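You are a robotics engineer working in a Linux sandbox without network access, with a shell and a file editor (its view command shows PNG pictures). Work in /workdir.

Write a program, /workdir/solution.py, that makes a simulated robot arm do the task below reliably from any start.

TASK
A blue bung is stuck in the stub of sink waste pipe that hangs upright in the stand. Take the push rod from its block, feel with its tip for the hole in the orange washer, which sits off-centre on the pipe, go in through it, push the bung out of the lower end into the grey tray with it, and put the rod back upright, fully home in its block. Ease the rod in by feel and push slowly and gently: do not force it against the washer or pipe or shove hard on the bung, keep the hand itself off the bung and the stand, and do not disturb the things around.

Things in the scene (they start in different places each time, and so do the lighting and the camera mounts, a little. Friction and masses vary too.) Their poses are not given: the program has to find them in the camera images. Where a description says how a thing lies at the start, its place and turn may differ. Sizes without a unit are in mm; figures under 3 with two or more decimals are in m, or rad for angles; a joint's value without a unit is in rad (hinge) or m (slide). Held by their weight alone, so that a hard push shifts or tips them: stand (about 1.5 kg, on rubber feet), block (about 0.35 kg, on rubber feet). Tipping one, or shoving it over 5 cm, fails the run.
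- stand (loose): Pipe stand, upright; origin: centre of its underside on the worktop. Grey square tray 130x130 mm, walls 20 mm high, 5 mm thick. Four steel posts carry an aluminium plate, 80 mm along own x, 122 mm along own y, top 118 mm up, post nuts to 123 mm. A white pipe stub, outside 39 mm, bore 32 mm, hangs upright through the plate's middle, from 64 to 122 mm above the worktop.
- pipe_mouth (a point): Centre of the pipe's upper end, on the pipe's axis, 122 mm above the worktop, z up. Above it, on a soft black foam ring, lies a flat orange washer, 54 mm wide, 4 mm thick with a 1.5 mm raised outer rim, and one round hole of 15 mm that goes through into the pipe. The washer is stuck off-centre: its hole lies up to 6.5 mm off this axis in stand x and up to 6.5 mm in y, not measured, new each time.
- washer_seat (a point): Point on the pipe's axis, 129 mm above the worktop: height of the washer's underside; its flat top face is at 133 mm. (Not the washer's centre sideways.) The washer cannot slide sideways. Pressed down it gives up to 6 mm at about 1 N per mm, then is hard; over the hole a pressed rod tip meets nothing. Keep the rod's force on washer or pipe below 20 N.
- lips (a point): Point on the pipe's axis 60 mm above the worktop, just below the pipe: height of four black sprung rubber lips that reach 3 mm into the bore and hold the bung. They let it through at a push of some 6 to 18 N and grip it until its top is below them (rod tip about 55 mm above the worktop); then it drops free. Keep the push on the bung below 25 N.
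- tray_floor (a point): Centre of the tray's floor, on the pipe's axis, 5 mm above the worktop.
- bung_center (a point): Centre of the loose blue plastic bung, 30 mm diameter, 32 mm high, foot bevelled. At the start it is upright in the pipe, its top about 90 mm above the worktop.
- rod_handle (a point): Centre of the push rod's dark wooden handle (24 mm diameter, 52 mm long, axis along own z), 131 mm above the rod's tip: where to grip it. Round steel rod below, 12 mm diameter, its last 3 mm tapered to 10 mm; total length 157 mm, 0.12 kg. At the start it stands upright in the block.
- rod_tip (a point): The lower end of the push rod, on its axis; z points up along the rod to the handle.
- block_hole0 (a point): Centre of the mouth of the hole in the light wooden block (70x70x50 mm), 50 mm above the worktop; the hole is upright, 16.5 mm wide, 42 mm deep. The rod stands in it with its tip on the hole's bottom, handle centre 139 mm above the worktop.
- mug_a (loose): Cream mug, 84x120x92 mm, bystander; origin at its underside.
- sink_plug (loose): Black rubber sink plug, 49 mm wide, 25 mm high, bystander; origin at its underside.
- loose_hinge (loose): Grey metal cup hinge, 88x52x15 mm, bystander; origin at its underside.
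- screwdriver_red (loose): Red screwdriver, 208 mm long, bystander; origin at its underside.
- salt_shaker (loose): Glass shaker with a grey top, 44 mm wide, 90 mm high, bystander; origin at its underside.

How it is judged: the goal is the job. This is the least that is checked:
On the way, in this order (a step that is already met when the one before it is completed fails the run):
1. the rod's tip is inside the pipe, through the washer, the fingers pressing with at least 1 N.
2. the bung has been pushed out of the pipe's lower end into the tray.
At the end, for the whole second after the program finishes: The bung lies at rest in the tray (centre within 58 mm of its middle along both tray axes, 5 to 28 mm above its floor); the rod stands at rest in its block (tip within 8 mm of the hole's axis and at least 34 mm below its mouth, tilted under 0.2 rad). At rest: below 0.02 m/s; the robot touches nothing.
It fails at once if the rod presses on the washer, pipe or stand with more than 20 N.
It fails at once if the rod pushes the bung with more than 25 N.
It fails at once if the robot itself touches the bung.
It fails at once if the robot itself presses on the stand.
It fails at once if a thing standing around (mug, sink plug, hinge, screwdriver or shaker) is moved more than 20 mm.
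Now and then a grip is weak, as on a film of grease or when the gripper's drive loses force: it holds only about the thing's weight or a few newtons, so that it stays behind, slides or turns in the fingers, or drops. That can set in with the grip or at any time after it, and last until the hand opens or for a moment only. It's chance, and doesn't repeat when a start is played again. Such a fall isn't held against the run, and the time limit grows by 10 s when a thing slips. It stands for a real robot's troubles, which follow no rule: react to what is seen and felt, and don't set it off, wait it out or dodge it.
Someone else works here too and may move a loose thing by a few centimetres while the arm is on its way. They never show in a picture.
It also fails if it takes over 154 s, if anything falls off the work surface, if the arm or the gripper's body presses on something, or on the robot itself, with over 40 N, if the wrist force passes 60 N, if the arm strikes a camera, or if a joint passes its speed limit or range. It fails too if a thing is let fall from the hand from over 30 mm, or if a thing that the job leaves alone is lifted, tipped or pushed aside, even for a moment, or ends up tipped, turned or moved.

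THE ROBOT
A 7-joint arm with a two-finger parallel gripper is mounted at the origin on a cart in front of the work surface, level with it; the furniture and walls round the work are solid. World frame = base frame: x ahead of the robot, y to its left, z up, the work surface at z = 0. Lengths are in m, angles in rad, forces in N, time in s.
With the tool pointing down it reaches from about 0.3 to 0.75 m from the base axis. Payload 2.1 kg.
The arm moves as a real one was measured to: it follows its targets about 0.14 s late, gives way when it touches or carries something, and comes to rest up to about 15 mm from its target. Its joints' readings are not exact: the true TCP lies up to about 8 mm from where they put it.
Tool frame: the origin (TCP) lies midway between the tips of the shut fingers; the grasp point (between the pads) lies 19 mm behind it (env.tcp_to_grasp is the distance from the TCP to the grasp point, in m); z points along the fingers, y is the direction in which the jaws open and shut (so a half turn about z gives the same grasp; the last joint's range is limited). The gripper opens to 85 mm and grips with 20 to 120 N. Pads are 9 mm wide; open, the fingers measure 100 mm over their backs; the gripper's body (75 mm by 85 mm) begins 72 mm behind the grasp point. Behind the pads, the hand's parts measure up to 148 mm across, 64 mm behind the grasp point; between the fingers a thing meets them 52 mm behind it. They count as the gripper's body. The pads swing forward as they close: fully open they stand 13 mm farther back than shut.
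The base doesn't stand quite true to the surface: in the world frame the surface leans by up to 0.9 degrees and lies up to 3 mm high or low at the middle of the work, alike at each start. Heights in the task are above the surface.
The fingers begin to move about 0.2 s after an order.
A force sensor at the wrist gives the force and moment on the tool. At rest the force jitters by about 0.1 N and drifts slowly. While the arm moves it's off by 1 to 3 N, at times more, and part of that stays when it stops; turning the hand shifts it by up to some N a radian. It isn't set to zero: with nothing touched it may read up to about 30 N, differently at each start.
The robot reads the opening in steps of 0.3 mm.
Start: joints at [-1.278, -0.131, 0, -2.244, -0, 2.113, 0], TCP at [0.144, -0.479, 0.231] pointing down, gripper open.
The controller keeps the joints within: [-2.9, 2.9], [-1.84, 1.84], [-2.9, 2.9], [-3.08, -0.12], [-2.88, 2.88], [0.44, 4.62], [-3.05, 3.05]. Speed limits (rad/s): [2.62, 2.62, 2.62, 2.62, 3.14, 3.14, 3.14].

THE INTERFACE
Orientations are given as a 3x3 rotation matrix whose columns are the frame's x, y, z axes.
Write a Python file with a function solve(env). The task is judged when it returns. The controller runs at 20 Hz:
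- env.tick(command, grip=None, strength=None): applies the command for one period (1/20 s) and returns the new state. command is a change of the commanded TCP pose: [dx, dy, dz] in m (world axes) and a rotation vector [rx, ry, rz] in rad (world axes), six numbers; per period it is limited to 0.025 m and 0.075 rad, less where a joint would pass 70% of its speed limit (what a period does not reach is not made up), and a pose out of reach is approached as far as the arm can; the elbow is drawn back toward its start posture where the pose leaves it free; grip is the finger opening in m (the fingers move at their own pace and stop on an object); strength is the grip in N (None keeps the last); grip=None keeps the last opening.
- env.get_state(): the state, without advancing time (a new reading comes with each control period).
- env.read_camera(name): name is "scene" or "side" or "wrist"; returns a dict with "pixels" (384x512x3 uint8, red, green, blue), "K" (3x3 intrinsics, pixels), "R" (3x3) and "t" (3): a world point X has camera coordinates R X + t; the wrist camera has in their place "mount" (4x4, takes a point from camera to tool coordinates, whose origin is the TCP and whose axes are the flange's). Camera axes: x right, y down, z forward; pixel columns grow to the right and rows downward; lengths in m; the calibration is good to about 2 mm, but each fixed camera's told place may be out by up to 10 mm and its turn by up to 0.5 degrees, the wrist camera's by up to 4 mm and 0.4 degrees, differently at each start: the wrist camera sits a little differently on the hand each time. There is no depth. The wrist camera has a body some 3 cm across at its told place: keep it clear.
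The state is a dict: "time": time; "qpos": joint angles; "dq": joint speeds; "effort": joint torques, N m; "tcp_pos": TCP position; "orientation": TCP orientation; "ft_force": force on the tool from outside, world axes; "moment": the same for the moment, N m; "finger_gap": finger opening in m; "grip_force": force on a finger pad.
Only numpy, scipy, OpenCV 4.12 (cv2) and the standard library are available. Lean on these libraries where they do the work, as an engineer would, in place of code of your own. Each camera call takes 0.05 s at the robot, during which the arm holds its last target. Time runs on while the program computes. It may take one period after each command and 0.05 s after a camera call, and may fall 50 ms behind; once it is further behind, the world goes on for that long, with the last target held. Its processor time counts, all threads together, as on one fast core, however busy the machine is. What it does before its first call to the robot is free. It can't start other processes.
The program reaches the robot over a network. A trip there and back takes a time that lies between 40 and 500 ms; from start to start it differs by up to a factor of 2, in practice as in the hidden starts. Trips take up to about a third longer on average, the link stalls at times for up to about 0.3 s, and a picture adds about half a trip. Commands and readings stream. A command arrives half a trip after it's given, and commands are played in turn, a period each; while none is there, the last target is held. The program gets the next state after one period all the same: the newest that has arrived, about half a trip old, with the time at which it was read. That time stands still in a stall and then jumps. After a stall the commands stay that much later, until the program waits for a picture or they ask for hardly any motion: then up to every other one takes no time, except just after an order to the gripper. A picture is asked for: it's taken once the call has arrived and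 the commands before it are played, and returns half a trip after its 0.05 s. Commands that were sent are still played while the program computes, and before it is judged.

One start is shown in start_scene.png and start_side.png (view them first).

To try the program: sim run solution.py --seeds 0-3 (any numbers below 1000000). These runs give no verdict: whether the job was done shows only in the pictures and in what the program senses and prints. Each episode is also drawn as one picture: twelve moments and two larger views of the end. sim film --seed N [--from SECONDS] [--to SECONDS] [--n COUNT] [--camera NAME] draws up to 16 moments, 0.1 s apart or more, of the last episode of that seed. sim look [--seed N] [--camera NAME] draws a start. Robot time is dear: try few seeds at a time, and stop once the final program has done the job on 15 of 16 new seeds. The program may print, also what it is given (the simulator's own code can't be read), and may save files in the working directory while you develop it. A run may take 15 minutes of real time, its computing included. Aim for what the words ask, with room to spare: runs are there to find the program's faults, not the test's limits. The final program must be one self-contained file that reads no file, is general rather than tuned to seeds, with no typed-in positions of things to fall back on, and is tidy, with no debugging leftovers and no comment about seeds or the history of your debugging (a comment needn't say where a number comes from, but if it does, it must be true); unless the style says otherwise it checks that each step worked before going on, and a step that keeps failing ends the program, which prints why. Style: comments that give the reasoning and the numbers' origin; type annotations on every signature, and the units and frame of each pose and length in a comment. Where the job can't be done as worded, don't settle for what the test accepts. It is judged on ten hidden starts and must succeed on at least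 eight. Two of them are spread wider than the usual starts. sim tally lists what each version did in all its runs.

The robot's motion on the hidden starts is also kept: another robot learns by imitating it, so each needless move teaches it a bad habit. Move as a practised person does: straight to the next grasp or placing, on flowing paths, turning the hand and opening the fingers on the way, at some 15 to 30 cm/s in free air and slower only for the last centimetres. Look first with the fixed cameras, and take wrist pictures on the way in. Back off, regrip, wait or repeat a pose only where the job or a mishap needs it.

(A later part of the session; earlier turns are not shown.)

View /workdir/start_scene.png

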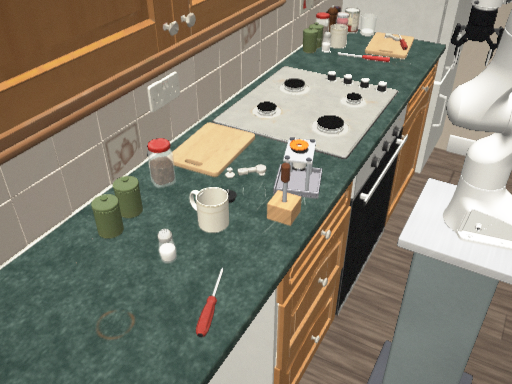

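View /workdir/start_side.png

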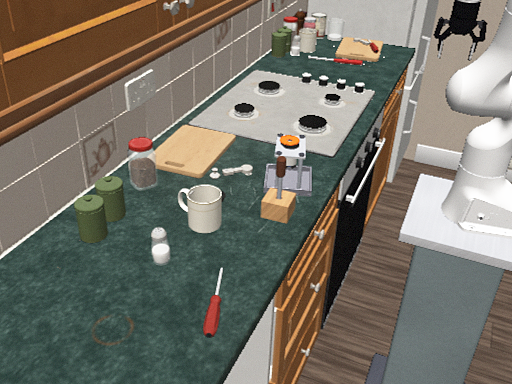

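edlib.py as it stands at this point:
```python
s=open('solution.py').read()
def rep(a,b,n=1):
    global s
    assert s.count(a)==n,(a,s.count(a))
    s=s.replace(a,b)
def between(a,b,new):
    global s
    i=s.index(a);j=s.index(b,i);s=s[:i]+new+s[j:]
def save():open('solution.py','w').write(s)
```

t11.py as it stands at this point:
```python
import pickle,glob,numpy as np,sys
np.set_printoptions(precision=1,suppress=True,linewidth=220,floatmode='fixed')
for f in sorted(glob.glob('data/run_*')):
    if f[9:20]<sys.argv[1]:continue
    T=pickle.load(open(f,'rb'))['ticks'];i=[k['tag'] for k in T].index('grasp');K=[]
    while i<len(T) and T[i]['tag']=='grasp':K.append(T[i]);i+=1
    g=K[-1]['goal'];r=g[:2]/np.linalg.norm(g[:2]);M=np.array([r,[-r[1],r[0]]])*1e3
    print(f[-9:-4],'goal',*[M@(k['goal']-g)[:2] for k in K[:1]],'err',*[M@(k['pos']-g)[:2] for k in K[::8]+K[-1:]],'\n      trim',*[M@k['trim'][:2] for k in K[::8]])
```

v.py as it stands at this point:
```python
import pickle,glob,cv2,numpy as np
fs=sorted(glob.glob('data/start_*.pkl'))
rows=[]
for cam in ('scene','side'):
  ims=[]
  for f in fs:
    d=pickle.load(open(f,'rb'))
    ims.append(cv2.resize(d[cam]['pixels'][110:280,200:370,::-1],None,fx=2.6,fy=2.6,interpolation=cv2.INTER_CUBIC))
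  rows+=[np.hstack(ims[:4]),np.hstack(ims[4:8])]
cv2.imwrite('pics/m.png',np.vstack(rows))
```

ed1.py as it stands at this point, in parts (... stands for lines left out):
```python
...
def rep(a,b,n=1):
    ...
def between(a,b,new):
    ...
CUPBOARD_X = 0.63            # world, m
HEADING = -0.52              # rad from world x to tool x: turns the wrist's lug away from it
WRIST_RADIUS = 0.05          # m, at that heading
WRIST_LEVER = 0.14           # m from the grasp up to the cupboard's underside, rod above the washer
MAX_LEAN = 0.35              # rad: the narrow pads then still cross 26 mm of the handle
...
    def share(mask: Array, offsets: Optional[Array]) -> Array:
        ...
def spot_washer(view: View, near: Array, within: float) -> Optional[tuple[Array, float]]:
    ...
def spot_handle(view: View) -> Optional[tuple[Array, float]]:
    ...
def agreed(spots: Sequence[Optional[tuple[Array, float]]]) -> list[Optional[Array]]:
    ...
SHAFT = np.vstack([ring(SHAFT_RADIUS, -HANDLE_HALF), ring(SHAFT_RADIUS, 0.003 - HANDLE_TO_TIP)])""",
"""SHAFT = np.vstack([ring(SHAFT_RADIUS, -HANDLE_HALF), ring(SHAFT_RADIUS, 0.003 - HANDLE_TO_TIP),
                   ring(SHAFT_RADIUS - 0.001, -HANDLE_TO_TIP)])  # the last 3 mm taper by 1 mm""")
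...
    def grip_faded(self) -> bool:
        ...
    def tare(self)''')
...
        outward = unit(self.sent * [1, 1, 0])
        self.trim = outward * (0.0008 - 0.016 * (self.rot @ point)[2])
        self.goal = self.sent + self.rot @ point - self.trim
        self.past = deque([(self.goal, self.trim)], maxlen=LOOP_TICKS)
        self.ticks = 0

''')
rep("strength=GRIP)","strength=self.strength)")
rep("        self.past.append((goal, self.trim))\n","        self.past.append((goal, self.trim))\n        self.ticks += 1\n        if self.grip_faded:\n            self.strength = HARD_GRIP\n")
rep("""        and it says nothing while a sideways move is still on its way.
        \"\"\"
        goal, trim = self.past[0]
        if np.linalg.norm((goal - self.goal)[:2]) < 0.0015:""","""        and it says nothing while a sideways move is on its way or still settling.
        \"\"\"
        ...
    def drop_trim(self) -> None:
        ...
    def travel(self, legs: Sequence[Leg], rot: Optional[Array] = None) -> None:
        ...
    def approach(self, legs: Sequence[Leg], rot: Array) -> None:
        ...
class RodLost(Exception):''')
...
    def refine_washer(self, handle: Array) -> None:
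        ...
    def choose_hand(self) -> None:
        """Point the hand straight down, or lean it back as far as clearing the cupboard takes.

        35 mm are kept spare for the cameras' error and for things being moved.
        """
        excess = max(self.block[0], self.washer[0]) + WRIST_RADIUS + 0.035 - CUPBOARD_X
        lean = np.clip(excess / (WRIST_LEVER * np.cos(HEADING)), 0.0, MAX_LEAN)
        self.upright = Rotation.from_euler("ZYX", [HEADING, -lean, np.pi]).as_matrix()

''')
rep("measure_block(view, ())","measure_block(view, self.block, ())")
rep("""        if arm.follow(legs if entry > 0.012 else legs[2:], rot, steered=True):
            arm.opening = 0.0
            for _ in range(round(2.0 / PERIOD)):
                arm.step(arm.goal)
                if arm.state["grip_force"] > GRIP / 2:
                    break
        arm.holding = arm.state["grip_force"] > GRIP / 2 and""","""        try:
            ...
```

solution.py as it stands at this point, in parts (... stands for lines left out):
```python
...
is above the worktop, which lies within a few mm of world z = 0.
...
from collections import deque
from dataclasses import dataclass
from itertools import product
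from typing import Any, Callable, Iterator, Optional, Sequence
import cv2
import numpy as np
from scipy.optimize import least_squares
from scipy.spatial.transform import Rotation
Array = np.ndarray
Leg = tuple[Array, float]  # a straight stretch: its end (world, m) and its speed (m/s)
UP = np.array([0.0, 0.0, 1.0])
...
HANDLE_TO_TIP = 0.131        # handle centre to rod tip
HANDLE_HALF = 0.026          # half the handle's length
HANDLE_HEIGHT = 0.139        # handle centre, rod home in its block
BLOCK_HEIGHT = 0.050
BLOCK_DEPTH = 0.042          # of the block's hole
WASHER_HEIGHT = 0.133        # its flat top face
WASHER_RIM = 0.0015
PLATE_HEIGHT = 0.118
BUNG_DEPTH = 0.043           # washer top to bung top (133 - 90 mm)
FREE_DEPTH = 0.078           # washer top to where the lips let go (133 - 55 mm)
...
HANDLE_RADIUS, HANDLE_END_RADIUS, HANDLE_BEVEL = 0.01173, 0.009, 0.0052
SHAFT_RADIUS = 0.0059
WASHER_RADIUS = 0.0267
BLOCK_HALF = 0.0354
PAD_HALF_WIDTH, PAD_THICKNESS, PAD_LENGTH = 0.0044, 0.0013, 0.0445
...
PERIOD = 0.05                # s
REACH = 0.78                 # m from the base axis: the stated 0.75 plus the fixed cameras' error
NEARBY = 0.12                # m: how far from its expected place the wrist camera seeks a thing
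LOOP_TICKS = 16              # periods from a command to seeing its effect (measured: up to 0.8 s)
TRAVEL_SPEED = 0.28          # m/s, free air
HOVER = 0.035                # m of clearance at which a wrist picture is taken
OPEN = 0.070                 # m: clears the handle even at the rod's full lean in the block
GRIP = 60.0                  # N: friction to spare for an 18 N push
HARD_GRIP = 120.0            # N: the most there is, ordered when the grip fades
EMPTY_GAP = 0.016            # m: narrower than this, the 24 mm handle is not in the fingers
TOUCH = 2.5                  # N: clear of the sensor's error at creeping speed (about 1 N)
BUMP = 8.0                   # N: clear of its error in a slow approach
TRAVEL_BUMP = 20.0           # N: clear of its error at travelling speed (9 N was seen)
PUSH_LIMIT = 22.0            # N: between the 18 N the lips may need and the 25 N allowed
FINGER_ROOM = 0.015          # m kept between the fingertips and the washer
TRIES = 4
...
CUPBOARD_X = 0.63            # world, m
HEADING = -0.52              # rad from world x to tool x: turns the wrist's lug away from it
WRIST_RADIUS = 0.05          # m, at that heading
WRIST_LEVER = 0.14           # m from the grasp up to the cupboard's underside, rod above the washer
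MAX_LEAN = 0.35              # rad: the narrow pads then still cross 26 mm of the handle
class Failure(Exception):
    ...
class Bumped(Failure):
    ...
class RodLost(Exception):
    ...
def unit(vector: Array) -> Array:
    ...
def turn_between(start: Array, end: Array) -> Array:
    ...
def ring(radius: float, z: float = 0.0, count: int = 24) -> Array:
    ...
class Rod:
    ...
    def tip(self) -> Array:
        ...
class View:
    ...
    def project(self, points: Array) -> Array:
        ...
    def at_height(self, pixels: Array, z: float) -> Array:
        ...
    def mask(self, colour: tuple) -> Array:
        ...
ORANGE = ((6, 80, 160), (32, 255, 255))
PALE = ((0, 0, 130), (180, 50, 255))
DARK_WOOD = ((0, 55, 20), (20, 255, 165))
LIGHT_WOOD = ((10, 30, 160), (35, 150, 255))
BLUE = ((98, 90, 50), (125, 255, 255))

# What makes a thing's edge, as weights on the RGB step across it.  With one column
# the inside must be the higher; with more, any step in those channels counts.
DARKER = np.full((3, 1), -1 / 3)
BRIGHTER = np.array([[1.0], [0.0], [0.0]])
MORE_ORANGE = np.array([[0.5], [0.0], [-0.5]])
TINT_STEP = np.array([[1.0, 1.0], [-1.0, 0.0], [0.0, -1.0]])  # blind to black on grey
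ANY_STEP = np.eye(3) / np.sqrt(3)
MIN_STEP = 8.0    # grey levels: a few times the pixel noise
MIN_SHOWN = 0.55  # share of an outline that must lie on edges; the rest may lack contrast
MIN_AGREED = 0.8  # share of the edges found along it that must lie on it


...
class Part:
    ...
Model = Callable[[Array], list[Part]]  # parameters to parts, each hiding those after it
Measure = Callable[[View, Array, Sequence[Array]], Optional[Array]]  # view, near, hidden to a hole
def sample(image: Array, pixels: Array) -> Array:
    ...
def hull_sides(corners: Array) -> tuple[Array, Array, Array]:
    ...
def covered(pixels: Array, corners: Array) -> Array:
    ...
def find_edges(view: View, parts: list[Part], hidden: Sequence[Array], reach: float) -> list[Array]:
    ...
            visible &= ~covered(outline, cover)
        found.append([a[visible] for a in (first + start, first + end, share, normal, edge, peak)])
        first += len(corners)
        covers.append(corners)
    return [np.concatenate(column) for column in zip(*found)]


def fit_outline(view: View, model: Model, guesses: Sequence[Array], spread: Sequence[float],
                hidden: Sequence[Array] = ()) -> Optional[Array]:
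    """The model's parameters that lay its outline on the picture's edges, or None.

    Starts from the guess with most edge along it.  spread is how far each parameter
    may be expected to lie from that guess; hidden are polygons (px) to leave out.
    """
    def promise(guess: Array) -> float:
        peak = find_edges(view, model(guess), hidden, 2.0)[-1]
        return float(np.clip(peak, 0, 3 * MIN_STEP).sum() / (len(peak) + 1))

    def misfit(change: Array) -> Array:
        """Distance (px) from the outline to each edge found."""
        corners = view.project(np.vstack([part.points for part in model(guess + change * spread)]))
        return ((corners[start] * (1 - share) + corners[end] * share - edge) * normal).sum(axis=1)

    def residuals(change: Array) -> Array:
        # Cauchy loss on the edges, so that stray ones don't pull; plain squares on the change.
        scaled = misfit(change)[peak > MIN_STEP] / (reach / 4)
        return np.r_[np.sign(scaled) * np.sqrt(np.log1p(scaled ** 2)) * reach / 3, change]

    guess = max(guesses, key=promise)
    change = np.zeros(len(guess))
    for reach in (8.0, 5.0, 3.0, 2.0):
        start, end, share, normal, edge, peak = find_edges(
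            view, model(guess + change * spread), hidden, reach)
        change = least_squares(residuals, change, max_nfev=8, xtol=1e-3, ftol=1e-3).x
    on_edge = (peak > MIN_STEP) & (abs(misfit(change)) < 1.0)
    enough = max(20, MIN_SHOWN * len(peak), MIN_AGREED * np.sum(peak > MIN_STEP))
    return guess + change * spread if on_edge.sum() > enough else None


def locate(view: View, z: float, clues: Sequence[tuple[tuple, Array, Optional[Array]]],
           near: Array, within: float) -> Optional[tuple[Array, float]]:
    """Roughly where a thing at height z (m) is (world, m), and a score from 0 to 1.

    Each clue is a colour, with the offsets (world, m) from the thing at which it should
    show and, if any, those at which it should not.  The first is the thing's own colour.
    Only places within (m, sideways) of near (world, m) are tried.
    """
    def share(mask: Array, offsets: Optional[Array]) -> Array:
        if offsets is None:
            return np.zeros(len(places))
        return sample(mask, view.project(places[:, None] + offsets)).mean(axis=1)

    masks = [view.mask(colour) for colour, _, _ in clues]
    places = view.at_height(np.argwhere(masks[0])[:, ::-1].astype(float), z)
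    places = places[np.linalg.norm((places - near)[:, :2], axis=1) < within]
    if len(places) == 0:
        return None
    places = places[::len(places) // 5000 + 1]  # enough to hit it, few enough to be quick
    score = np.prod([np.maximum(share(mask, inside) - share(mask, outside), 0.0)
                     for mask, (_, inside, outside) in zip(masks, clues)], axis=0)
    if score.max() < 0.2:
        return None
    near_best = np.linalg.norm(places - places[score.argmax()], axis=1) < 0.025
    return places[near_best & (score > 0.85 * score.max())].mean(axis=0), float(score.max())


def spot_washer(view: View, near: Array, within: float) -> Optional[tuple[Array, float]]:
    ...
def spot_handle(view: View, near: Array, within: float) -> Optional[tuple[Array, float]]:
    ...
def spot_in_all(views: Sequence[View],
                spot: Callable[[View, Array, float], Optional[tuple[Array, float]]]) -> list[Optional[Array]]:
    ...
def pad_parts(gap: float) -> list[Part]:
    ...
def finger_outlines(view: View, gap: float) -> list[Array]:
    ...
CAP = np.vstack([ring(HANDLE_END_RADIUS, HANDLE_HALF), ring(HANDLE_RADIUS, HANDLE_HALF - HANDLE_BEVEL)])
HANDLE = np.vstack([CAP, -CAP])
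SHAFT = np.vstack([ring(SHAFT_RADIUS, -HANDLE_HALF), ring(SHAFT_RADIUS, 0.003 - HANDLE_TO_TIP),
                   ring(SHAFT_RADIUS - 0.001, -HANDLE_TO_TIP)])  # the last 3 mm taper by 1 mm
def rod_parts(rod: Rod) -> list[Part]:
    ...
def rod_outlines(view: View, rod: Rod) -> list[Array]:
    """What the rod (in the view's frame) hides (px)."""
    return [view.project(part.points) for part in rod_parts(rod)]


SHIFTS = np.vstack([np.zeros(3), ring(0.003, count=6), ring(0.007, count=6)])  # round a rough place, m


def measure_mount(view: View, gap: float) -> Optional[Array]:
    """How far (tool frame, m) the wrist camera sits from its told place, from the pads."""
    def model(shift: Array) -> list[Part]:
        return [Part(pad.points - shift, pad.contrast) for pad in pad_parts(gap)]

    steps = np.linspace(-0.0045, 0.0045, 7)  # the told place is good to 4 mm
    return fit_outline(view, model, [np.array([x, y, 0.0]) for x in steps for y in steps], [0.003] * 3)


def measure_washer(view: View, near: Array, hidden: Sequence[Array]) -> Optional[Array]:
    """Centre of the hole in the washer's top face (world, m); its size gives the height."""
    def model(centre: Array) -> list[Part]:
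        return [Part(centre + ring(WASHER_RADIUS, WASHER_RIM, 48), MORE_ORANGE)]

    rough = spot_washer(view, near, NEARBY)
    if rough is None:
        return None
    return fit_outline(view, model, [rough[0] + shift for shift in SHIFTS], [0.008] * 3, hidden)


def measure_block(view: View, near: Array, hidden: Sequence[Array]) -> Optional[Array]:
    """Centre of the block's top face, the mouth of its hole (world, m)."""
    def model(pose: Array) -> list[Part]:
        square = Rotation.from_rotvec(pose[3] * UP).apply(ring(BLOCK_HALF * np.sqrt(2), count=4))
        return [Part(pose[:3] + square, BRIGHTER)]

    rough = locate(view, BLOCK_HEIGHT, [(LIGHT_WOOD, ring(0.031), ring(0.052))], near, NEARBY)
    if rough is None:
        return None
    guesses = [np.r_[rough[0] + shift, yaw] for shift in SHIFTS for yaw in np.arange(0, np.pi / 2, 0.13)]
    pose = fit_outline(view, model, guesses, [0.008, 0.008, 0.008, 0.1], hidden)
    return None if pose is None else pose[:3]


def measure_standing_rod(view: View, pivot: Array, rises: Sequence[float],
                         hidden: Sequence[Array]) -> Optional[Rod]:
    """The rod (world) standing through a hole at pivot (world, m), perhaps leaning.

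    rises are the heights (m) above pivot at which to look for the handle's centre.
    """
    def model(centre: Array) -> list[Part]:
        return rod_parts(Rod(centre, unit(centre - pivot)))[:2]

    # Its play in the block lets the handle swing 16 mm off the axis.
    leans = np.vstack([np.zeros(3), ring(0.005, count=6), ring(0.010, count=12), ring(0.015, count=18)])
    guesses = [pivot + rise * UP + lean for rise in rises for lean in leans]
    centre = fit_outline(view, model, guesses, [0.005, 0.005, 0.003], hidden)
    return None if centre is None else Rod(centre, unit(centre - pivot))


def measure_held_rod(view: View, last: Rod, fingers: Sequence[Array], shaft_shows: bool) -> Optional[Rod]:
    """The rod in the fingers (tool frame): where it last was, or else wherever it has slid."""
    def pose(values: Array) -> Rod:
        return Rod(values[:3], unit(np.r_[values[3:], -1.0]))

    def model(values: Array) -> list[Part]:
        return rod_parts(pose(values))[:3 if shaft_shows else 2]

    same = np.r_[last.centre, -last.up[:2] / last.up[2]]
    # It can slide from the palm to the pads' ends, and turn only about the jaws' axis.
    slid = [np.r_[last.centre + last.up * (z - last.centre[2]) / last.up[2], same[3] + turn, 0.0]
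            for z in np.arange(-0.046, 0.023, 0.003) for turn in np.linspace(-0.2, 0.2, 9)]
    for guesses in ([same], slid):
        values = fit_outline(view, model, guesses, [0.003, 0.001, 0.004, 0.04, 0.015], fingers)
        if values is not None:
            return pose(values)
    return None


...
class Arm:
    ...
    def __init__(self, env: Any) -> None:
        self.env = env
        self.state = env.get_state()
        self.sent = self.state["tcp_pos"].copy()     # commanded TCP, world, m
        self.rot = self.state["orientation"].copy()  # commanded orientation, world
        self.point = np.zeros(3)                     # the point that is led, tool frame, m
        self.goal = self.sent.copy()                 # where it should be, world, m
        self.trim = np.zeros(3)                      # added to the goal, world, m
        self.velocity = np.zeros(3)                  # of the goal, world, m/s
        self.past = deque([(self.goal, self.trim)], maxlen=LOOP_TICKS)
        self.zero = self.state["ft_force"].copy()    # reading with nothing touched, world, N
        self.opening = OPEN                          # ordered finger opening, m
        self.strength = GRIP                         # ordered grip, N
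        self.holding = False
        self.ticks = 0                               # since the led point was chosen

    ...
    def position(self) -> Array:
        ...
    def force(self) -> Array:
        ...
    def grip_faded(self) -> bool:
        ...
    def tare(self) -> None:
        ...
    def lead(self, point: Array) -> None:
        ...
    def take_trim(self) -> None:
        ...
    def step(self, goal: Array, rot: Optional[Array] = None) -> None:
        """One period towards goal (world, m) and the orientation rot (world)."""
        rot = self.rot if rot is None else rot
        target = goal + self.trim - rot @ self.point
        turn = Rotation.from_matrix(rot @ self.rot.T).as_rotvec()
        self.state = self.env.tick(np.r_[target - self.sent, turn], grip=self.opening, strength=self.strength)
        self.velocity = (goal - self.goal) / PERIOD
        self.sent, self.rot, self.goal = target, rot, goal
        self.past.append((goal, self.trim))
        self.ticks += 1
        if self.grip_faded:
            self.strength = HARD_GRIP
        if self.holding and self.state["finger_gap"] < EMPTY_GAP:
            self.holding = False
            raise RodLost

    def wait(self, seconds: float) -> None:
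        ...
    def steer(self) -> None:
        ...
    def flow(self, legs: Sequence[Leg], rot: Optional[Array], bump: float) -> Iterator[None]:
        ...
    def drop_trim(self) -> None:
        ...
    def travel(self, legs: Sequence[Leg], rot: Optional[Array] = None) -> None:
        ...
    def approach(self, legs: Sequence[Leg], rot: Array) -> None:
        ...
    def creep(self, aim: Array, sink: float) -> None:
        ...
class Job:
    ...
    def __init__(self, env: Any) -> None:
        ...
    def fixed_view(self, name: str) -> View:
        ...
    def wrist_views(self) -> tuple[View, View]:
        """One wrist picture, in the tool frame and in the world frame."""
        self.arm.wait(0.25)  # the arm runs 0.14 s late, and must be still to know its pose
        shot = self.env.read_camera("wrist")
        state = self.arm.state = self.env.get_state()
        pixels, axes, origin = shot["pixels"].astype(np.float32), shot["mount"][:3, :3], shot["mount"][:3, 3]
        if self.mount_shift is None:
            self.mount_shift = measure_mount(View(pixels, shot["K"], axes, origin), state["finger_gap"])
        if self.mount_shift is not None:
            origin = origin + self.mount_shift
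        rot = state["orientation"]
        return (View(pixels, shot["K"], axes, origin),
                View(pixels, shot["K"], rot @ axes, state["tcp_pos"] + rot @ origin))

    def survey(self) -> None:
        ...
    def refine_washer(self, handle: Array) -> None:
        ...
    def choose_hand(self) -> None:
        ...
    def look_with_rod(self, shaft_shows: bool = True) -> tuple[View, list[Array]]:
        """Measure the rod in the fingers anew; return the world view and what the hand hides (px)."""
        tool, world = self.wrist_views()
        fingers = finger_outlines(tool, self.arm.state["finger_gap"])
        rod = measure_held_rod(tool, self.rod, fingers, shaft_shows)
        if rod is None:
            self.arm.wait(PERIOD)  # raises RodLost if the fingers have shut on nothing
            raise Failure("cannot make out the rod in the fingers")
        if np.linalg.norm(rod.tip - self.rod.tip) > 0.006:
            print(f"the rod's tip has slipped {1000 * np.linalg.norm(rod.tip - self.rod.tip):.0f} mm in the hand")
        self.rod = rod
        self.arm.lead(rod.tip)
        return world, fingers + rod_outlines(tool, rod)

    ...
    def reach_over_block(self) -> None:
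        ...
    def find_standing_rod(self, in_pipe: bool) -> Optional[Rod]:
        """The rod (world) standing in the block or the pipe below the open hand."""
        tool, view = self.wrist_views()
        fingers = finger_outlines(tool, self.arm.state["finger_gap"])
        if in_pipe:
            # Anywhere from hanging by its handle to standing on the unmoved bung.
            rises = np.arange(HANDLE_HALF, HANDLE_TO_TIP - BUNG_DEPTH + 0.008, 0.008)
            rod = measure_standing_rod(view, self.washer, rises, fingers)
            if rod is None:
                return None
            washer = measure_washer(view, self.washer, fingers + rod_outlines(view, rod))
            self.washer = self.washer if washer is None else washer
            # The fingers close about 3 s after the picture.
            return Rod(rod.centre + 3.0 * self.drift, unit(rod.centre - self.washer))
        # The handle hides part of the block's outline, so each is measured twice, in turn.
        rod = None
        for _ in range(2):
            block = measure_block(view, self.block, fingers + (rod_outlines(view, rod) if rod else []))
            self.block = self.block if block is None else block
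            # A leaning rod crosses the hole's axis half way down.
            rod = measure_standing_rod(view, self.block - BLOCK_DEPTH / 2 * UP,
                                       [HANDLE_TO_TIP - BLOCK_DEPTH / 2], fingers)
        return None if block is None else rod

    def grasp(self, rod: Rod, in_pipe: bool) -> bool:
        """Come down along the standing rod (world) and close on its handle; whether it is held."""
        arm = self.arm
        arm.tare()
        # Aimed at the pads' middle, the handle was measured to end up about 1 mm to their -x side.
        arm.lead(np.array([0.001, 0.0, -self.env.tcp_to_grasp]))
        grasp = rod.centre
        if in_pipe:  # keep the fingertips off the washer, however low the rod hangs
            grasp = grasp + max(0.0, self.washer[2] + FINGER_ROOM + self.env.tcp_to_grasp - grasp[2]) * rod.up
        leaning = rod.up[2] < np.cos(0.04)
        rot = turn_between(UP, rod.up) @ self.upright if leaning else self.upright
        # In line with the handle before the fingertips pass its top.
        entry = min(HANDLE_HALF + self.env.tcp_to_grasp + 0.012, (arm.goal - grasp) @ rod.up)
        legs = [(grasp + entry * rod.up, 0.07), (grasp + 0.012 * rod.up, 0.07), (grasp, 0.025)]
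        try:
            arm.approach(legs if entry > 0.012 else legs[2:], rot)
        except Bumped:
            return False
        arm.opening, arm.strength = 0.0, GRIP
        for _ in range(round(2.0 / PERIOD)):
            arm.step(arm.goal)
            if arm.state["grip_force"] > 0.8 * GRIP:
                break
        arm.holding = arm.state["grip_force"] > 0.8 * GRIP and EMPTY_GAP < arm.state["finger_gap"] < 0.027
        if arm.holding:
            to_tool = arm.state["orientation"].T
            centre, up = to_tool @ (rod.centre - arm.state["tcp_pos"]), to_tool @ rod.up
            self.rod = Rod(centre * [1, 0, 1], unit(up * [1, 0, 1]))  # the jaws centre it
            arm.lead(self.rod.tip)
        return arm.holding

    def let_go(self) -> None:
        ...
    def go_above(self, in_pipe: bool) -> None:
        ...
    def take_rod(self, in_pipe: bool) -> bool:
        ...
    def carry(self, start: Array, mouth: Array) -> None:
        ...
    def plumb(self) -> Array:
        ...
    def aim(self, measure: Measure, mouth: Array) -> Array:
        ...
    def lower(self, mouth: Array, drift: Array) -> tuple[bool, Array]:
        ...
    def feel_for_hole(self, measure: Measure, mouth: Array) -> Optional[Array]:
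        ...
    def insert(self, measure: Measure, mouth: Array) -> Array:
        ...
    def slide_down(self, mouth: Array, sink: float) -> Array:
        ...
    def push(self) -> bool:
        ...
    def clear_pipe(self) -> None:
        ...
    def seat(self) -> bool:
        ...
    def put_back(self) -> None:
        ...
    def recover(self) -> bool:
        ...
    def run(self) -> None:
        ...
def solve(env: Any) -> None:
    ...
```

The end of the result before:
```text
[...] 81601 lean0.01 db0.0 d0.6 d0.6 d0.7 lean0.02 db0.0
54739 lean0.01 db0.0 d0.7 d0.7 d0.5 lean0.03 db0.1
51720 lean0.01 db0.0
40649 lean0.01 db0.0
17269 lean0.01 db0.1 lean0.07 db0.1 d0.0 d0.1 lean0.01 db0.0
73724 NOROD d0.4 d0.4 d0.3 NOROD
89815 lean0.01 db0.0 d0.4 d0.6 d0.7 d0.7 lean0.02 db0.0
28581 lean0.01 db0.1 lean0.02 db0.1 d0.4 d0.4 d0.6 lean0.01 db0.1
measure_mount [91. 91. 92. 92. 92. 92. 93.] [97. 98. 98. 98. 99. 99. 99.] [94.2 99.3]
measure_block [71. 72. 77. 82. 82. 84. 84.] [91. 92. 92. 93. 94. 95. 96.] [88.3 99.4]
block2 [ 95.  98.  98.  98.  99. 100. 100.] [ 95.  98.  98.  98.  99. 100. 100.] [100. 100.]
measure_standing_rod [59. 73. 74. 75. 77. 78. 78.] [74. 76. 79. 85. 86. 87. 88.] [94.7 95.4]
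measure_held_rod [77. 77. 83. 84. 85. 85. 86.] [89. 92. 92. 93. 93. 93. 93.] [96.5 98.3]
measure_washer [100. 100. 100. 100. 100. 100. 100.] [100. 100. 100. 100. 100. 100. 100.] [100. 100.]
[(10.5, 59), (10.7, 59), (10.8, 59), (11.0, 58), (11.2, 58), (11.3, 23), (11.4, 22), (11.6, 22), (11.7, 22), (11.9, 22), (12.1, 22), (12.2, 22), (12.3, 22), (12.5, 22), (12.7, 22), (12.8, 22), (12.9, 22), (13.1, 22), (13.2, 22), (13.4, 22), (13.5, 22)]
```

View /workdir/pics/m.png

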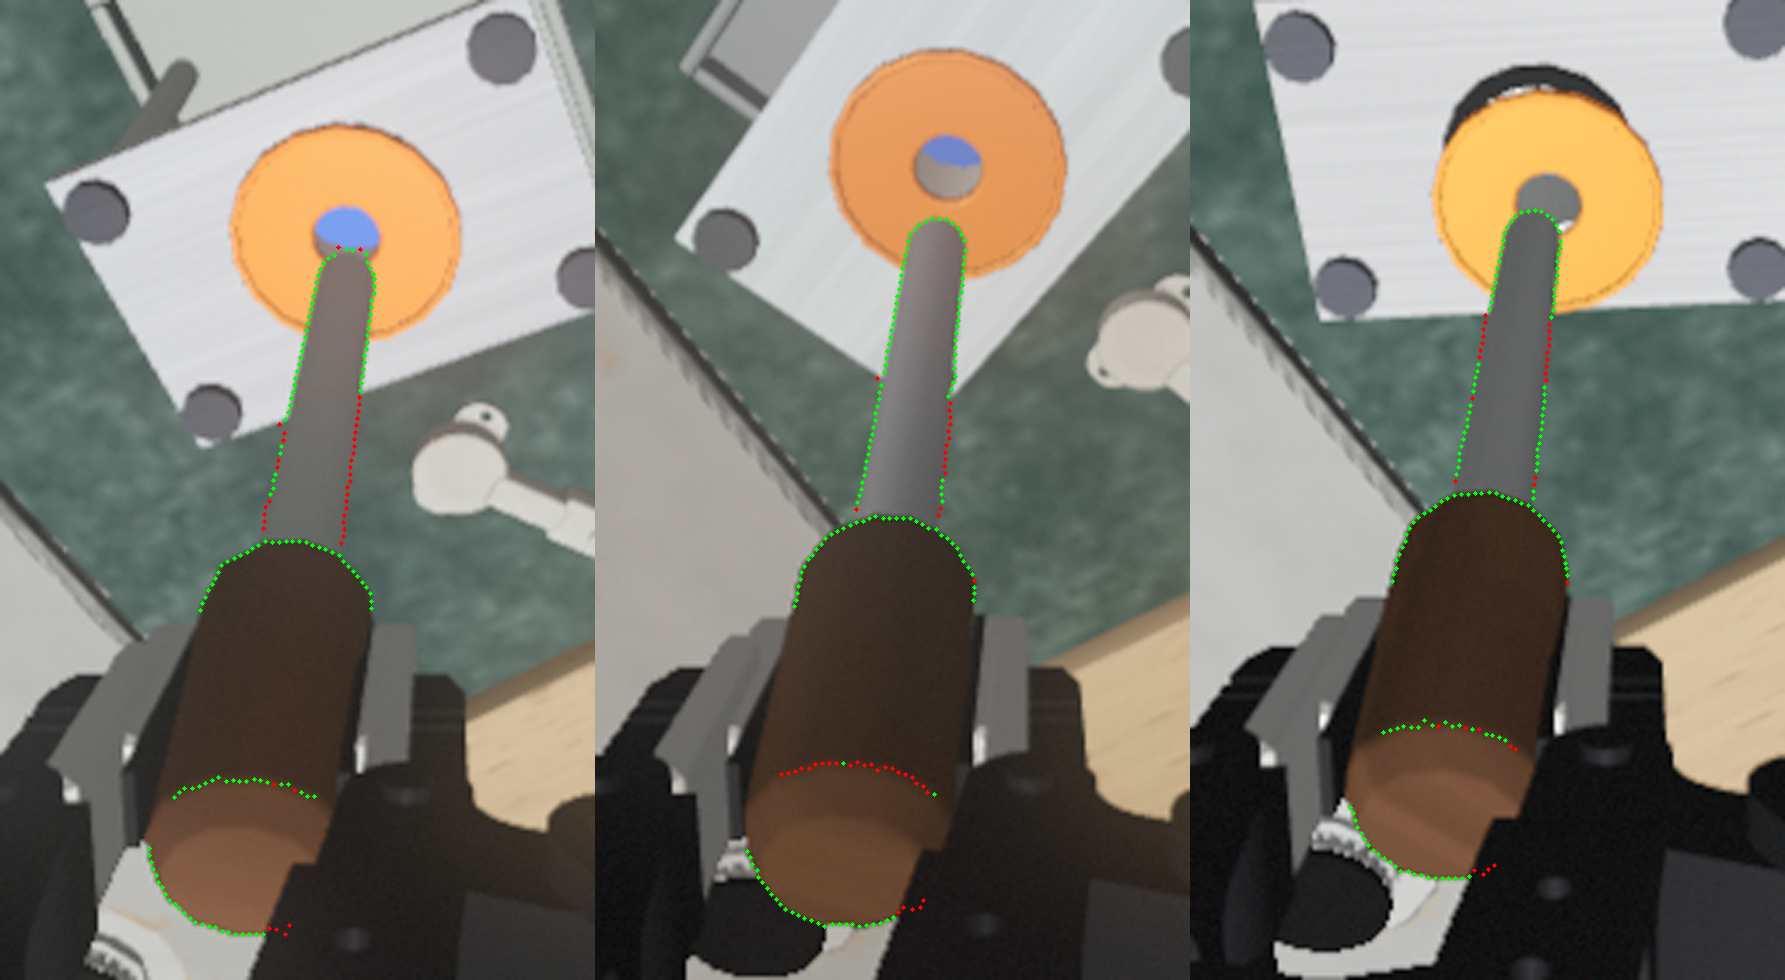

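```bash
cd /workdir; cat > t13.py <<'E'
import pickle,glob,cv2,numpy as np,sys
src=open('solution.py').read().replace("    enough = max","    Q.append(((on_edge.mean(),on_edge.sum()/(1e-9+np.sum(peak>MIN_STEP))),edge,on_edge,guess+change*spread))\n    enough = max")
import types;S=types.ModuleType('S');sys.modules['S']=S;S.Q=[];exec(src,S.__dict__)
np.set_printoptions(precision=1,suppress=True,linewidth=200)
R_=[]
for f in sorted(glob.glob('data/run_*')):
    D=pickle.load(open(f,'rb'));sh=[r for j,n,r,p,t in D['fits'] if n=='measure_mount']
    for j,r in {j:r for j,n,r,p,t in D['fits'] if n=='measure_block' and r is not None}.items():
        c,s=D['pics'][j][1:3]
        if s['finger_gap']<.03:continue
        M=c['mount'];px=c['pixels'].astype(np.float32);tool=S.View(px,c['K'],M[:3,:3],M[:3,3]+sh[0]);R=s['orientation'];w=S.View(px,c['K'],R@M[:3,:3],s['tcp_pos']+R@tool.origin)
        fg=S.finger_outlines(tool,s['finger_gap']);b=S.measure_block(w,r[:3],fg);qb=S.Q[-1];rr=S.measure_standing_rod(w,b-.021*S.UP,[.11],fg);q=S.Q[-1]
        u=w.project(b).astype(int)-[75,60];im=cv2.resize(c['pixels'][u[1]:u[1]+150,u[0]:u[0]+140,::-1],None,fx=3.4,fy=3.4,interpolation=cv2.INTER_CUBIC)
        for Q in(q,qb):
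          for e,g in zip(*Q[1:3]):cv2.circle(im,tuple(((e-u+.5)*3.4).astype(int)),1,(0,255,0) if g else (0,0,255),-1)
        cv2.putText(im,'%s %d %.2f %.2f'%(f[-9:-4],j,*q[0]),(5,20),0,.6,(255,255,255),2);R_.append((q[0][1]-(f[-9:-4]=='28581' and j==7),im,f[-9:-4],j,(q[3]-b)*1e3,b*1e3))
R_.sort(key=lambda a:a[0])
for a in R_[:8]:print(a[2:],round(a[0],2))
print(len(R_),np.percentile([a[4][2] for a in R_],[0,10,50,90,100]))
cv2.imwrite('pics/m.png',np.vstack([np.hstack([a[1] for a in R_[i:i+4]]) for i in(0,4)]))
E
python3 t13.py
```

View /workdir/pics/m.png

```text
('28581', 7, array([-1.2,  0. , 84.1]), array([516.8, 254.6,  55.3])) -0.04
('73724', 6, array([-1.8, -4.9, 88.9]), array([419.1, 356. ,  53.1])) 0.74
('73724', 2, array([ 0.3, -6.3, 88.9]), array([419.5, 357.1,  52. ])) 0.76
('07215', 5, array([-12.2,   4. ,  89.1]), array([429.6, 438.7,  52.9])) 0.79
('28581', 3, array([-0.4, -1.8, 87.9]), array([515.3, 259.5,  52. ])) 0.85
('11954', 5, array([ 0.8, -2.2, 88.7]), array([514.8, 259.8,  50.9])) 0.86
('79301', 5, array([ 1.2, -1.6, 89.1]), array([553.1, 215.3,  49.8])) 0.87
('89844', 5, array([-10.1,  -5. ,  87.1]), array([385.4, 294.3,  51.5])) 0.88
62 [84.1 88.  88.9 89.5 90.2]
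```

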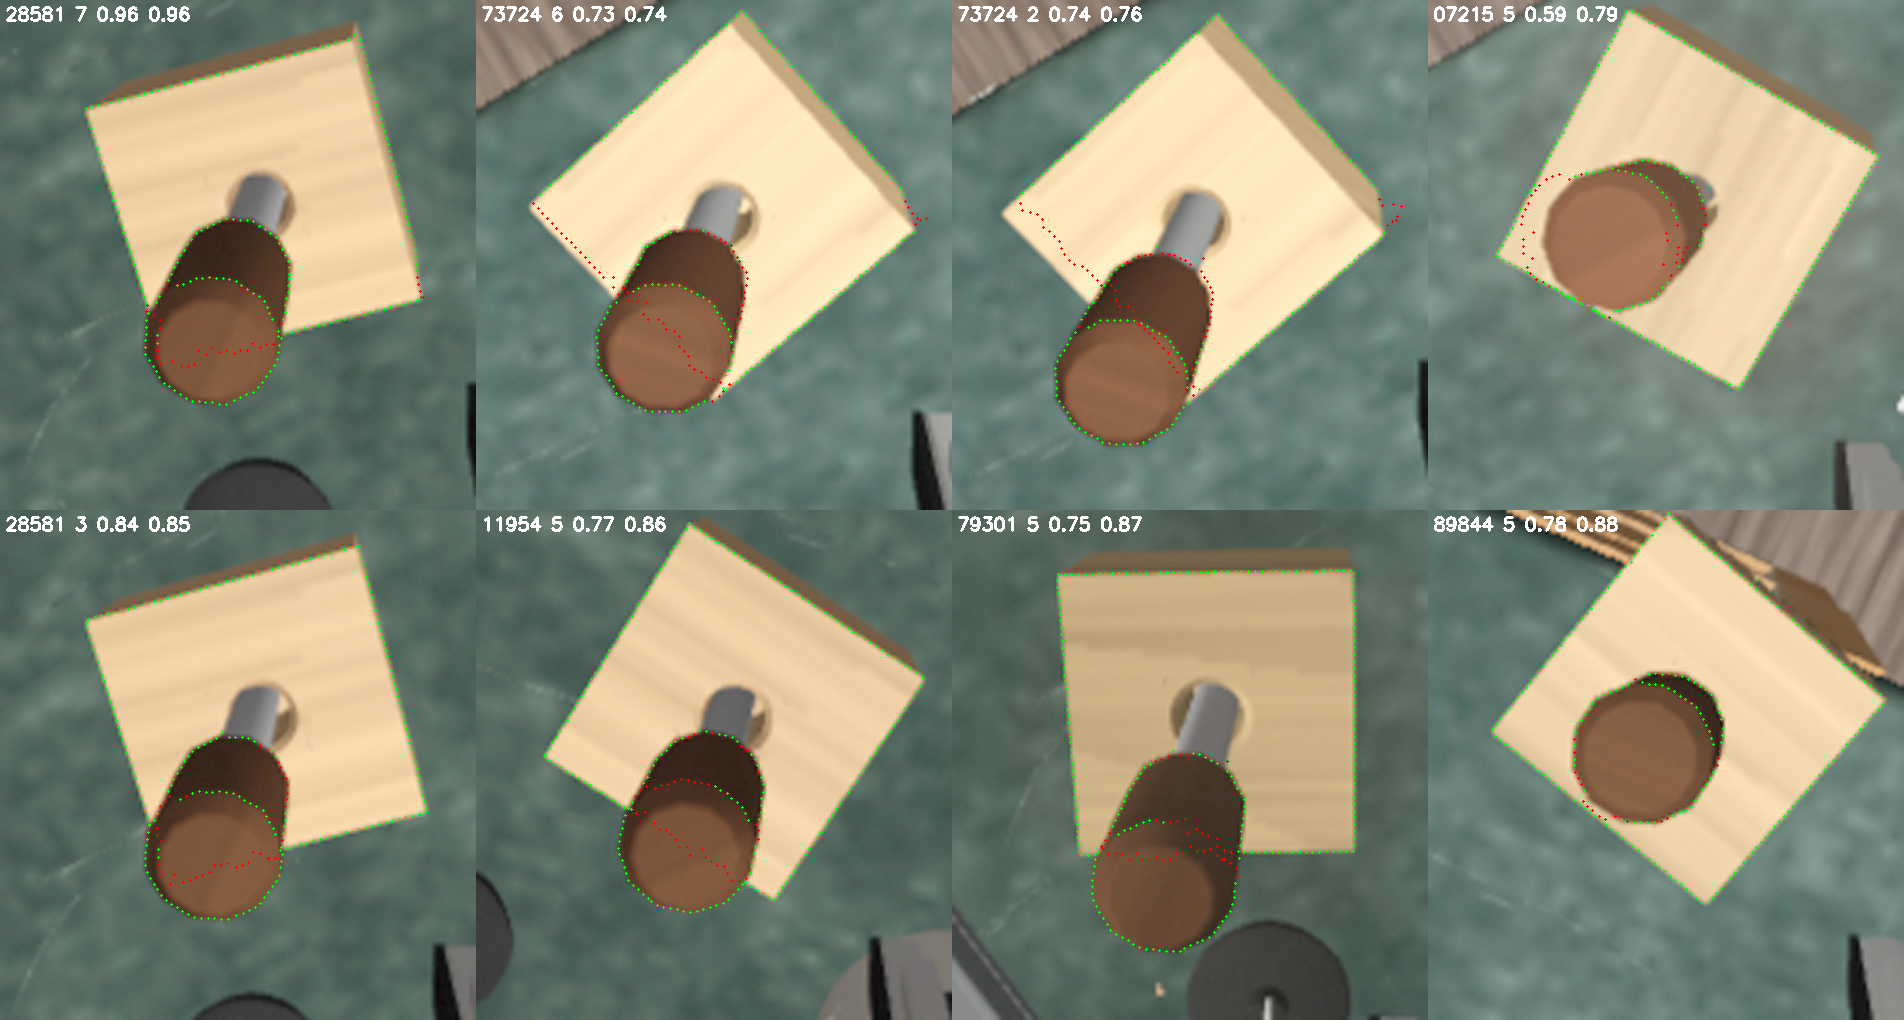

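```bash
cd /workdir; cat > ed6.py <<'E'
from edlib import *
rep("""        return [Part(pose[:3] + square, BRIGHTER)]""","""        # The sides are modelled too, or the lower edge of a well-lit one passes for the top's.
        top = pose[:3] + square
        return [Part(top, BRIGHTER), Part(np.vstack([top, top - BLOCK_HEIGHT * UP]), BRIGHTER)]""")
rep("[0.008, 0.008, 0.008, 0.1]","[0.008, 0.008, 0.004, 0.1]")
rep("TINT_STEP = np.array([[1.0, 1.0], [-1.0, 0.0], [0.0, -1.0]])  # blind to black on grey","TINT_STEP = np.array([[1.0, 1.0, 0.2], [-1.0, 0.0, 0.2], [0.0, -1.0, 0.2]])  # hue counts most")
between("def fit_outline(","def locate(",'''def fit_once(view: View, model: Model, guess: Array, spread: Sequence[float],
             hidden: Sequence[Array]) -> tuple[float, Array]:
    """Draw the model's outline from a guess onto the nearby edges, in ever finer passes.

    Returns the share of the outline that then lies on edges (0 if too poor to trust),
    and the parameters.
    """
    def misfit(change: Array) -> Array:
        """Distance (px) from the outline to each edge found."""
        corners = view.project(np.vstack([part.points for part in model(guess + change * spread)]))
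        return ((corners[start] * (1 - share) + corners[end] * share - edge) * normal).sum(axis=1)

    def residuals(change: Array) -> Array:
        # Cauchy loss on the edges, so that stray ones don't pull; plain squares on the change.
        scaled = misfit(change)[peak > MIN_STEP] / (reach / 4)
        return np.r_[np.sign(scaled) * np.sqrt(np.log1p(scaled ** 2)) * reach / 3, change]

    change = np.zeros(len(guess))
    for reach in (6.0, 4.0, 3.0, 2.0):
        start, end, share, normal, edge, peak = find_edges(view, model(guess + change * spread), hidden, reach)
        change = least_squares(residuals, change, max_nfev=8, xtol=1e-3, ftol=1e-3).x
    on_edge = (peak > MIN_STEP) & (abs(misfit(change)) < 1.0)
    enough = max(20, MIN_SHOWN * len(peak), MIN_AGREED * np.sum(peak > MIN_STEP))
    return (on_edge.mean() if on_edge.sum() > enough else 0.0), guess + change * spread


def fit_outline(view: View, model: Model, guesses: Sequence[Array], spread: Sequence[float],
                hidden: Sequence[Array] = ()) -> Optional[Array]:
    """The model's parameters that lay its outline on the picture's edges, or None.

    Tries the four guesses with most edge along them.  spread is how far each parameter
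    may be expected to lie from a good guess; hidden are polygons (px) to leave out.
    """
    def promise(guess: Array) -> float:
        peak = find_edges(view, model(guess), hidden, 2.0)[-1]
        return float(np.clip(peak, 0, 3 * MIN_STEP).sum() / (len(peak) + 10))

    best, result = 0.0, None
    for guess in sorted(guesses, key=promise, reverse=True)[:4]:
        quality, values = fit_once(view, model, guess, spread, hidden)
        if quality > best:
            best, result = quality, values
        if best > 0.95:
            break
    return result


''')
between("        # The handle hides part of the block's outline","    def grasp(",'''        block = measure_block(view, self.block, fingers)
        if block is None:
            return None
        self.block = block
        # A leaning rod crosses the hole's axis half way down.
        return measure_standing_rod(view, block - BLOCK_DEPTH / 2 * UP, [HANDLE_TO_TIP - BLOCK_DEPTH / 2], fingers)

''')
rep("# Its play in the block lets the handle swing 16 mm off the axis.","# Its play in the block lets the handle swing up to about 14 mm off the axis.")
rep("HARD_GRIP = 120.0            # N: the most there is, ordered when the grip fades\n","")
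rep("        self.strength = GRIP                         # ordered grip, N\n","")
rep("strength=self.strength)","strength=GRIP)")
rep("        if self.grip_faded:\n            self.strength = HARD_GRIP\n","")
rep("arm.opening, arm.strength = 0.0, GRIP","arm.opening = 0.0")
save()
E
python3 ed6.py
cat > t14.py <<'E'
import pickle,glob,cv2,numpy as np,sys,time
import solution as S
np.set_printoptions(precision=1,suppress=True,linewidth=220)
Q=[];_f=S.fit_once
def fo(*a):r=_f(*a);Q.append(r[0]);return r
S.fit_once=fo;A={};TT={}
def m(n,f,*a):
    Q.clear();t=time.process_time();r=f(*a);TT.setdefault(n,[]).append(time.process_time()-t);A.setdefault(n,[]).append(max(Q,default=0));return r
rise=[]
for f in sorted(glob.glob('data/run_*')):
    if f[9:20]<sys.argv[1]:continue
    D=pickle.load(open(f,'rb'));c,s=D['pics'][2][1:3]
    if 'mount' not in c:continue
    M=c['mount'];sh=m('mount',S.measure_mount,S.View(c['pixels'].astype(np.float32),c['K'],M[:3,:3],M[:3,3]),s['finger_gap']);o=[]
    for j,(n,r) in {j:(n,r) for j,n,r,p,t in D['fits'] if n in('measure_block','measure_washer') and r is not None}.items():
        c,s=D['pics'][j][1:3];px=c['pixels'].astype(np.float32);tool=S.View(px,c['K'],M[:3,:3],M[:3,3]+sh);R=s['orientation'];w=S.View(px,c['K'],R@M[:3,:3],s['tcp_pos']+R@tool.origin)
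        fg=S.finger_outlines(tool,s['finger_gap'])
        if s['finger_gap']<.03:
            rod=m('held',S.measure_held_rod,tool,S.Rod(np.array([0,0,-.0187]),R.T@S.UP),fg,True);hid=fg+S.rod_outlines(tool,rod)
            old=[x for jj,nn,x,p,t in D['fits'] if jj==j and nn=='measure_held_rod'][-1];d=(rod.tip-S.Rod(old[:3],S.unit(np.r_[old[3:],-1])).tip)*1e3;A.setdefault('dtip',[]).append(np.linalg.norm(d)/100)
            b=m(n,getattr(S,n),w,r[:3],hid)
            if n[8]=='b':o+=['B',b*1e3]
        elif n[8]=='b':
            b=m('block open',S.measure_block,w,r[:3],fg);rr=m('standing',S.measure_standing_rod,w,b-.021*S.UP,[.11],fg)
            o+=[b*1e3,'NOROD' if rr is None else '%.2f/%.1f'%(np.arccos(rr.up[2]),1e3*(rr.centre-b)[2])]
    print(f[-9:-4],*o)
for n,q in A.items():print(n,np.round(np.sort(q)[[0,1,2,3,len(q)//2,-1]]*100,1),np.round(np.mean(TT.get(n,0)),3)*1e3)
E
python3 t14.py 0
```

```text
09000 [420.4 351.8  51.5] 0.01/88.4 B [420.4 351.6  52.4] [419.9 351.6  52.3] 0.03/88.8
09711 [432.7 238.7  50.4] 0.01/89.4 [432.7 238.8  50.3] 0.01/89.3 B [432.6 238.9  50.3] [432.5 238.7  50.2] 0.00/89.4
11954 [515.5 259.   49.8] 0.01/89.1 B [515.1 259.6  50.8] [514.9 259.8  50.8] 0.02/89.3
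89844 [385.6 294.4  52.3] 0.09/88.7 B [386.  294.9  51.3] [385.4 294.3  51.5] 0.11/88.0
26890 [492.5 364.7  50.2] 0.01/89.6 B [491.5 365.5  51.1] [490.9 365.7  51.3] 0.02/89.4
59504 [400.8 311.   51.2] 0.01/89.8 B [400.6 311.2  51.1] [400.6 311.   51. ] 0.02/89.9
45311 [432.  440.1  51.9] 0.02/90.2 B [430.9 440.6  52.8] [430.5 440.7  52.8] 0.02/90.0
95365 [437.5 291.6  51. ] 0.01/89.0
75914 [554.7 215.   48.4] 0.01/90.0
82014 [406.  301.7  51.9] 0.01/89.1 B [405.7 302.   51.9] [405.2 301.4  52. ] 0.05/89.4
00655 [410.9 314.7  51.5] 0.01/89.1 B [410.9 314.9  51.2] [410.8 314.7  51.4] 0.01/89.4
47802 [513.4 268.1  49.6] 0.01/89.6 B [512.9 268.8  50.6] [512.6 269.   50.7] 0.02/89.4
18123 [401.  308.8  52. ] 0.01/88.8 B [400.8 309.   51.9] [400.9 308.7  51.7] 0.02/88.8
79301 [554.2 214.1  47.9] 0.01/90.3 B [553.8 215.1  49.4] [553.2 215.2  49.6] 0.02/89.9
61559 [436.6 290.8  51. ] 0.01/88.8 B [436.2 291.5  51.1] [436.1 291.4  51.2] 0.02/89.0
07215 [431.6 438.1  51.9] 0.01/90.2 B [430.  438.6  52.6] [429.6 438.7  52.9] 0.12/89.0
41037 [497.1 282.   49.6] 0.01/90.0 B [496.3 282.9  51.2] [496.1 282.9  51.1] 0.02/89.5
Traceback (most recent call last):
  File "/workdir/t14.py", line 22, in <module>
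    if n[8]=='b':o+=['B',b*1e3]
                         ~^~~~
TypeError: unsupported operand type(s) for *: 'NoneType' and 'float'
```

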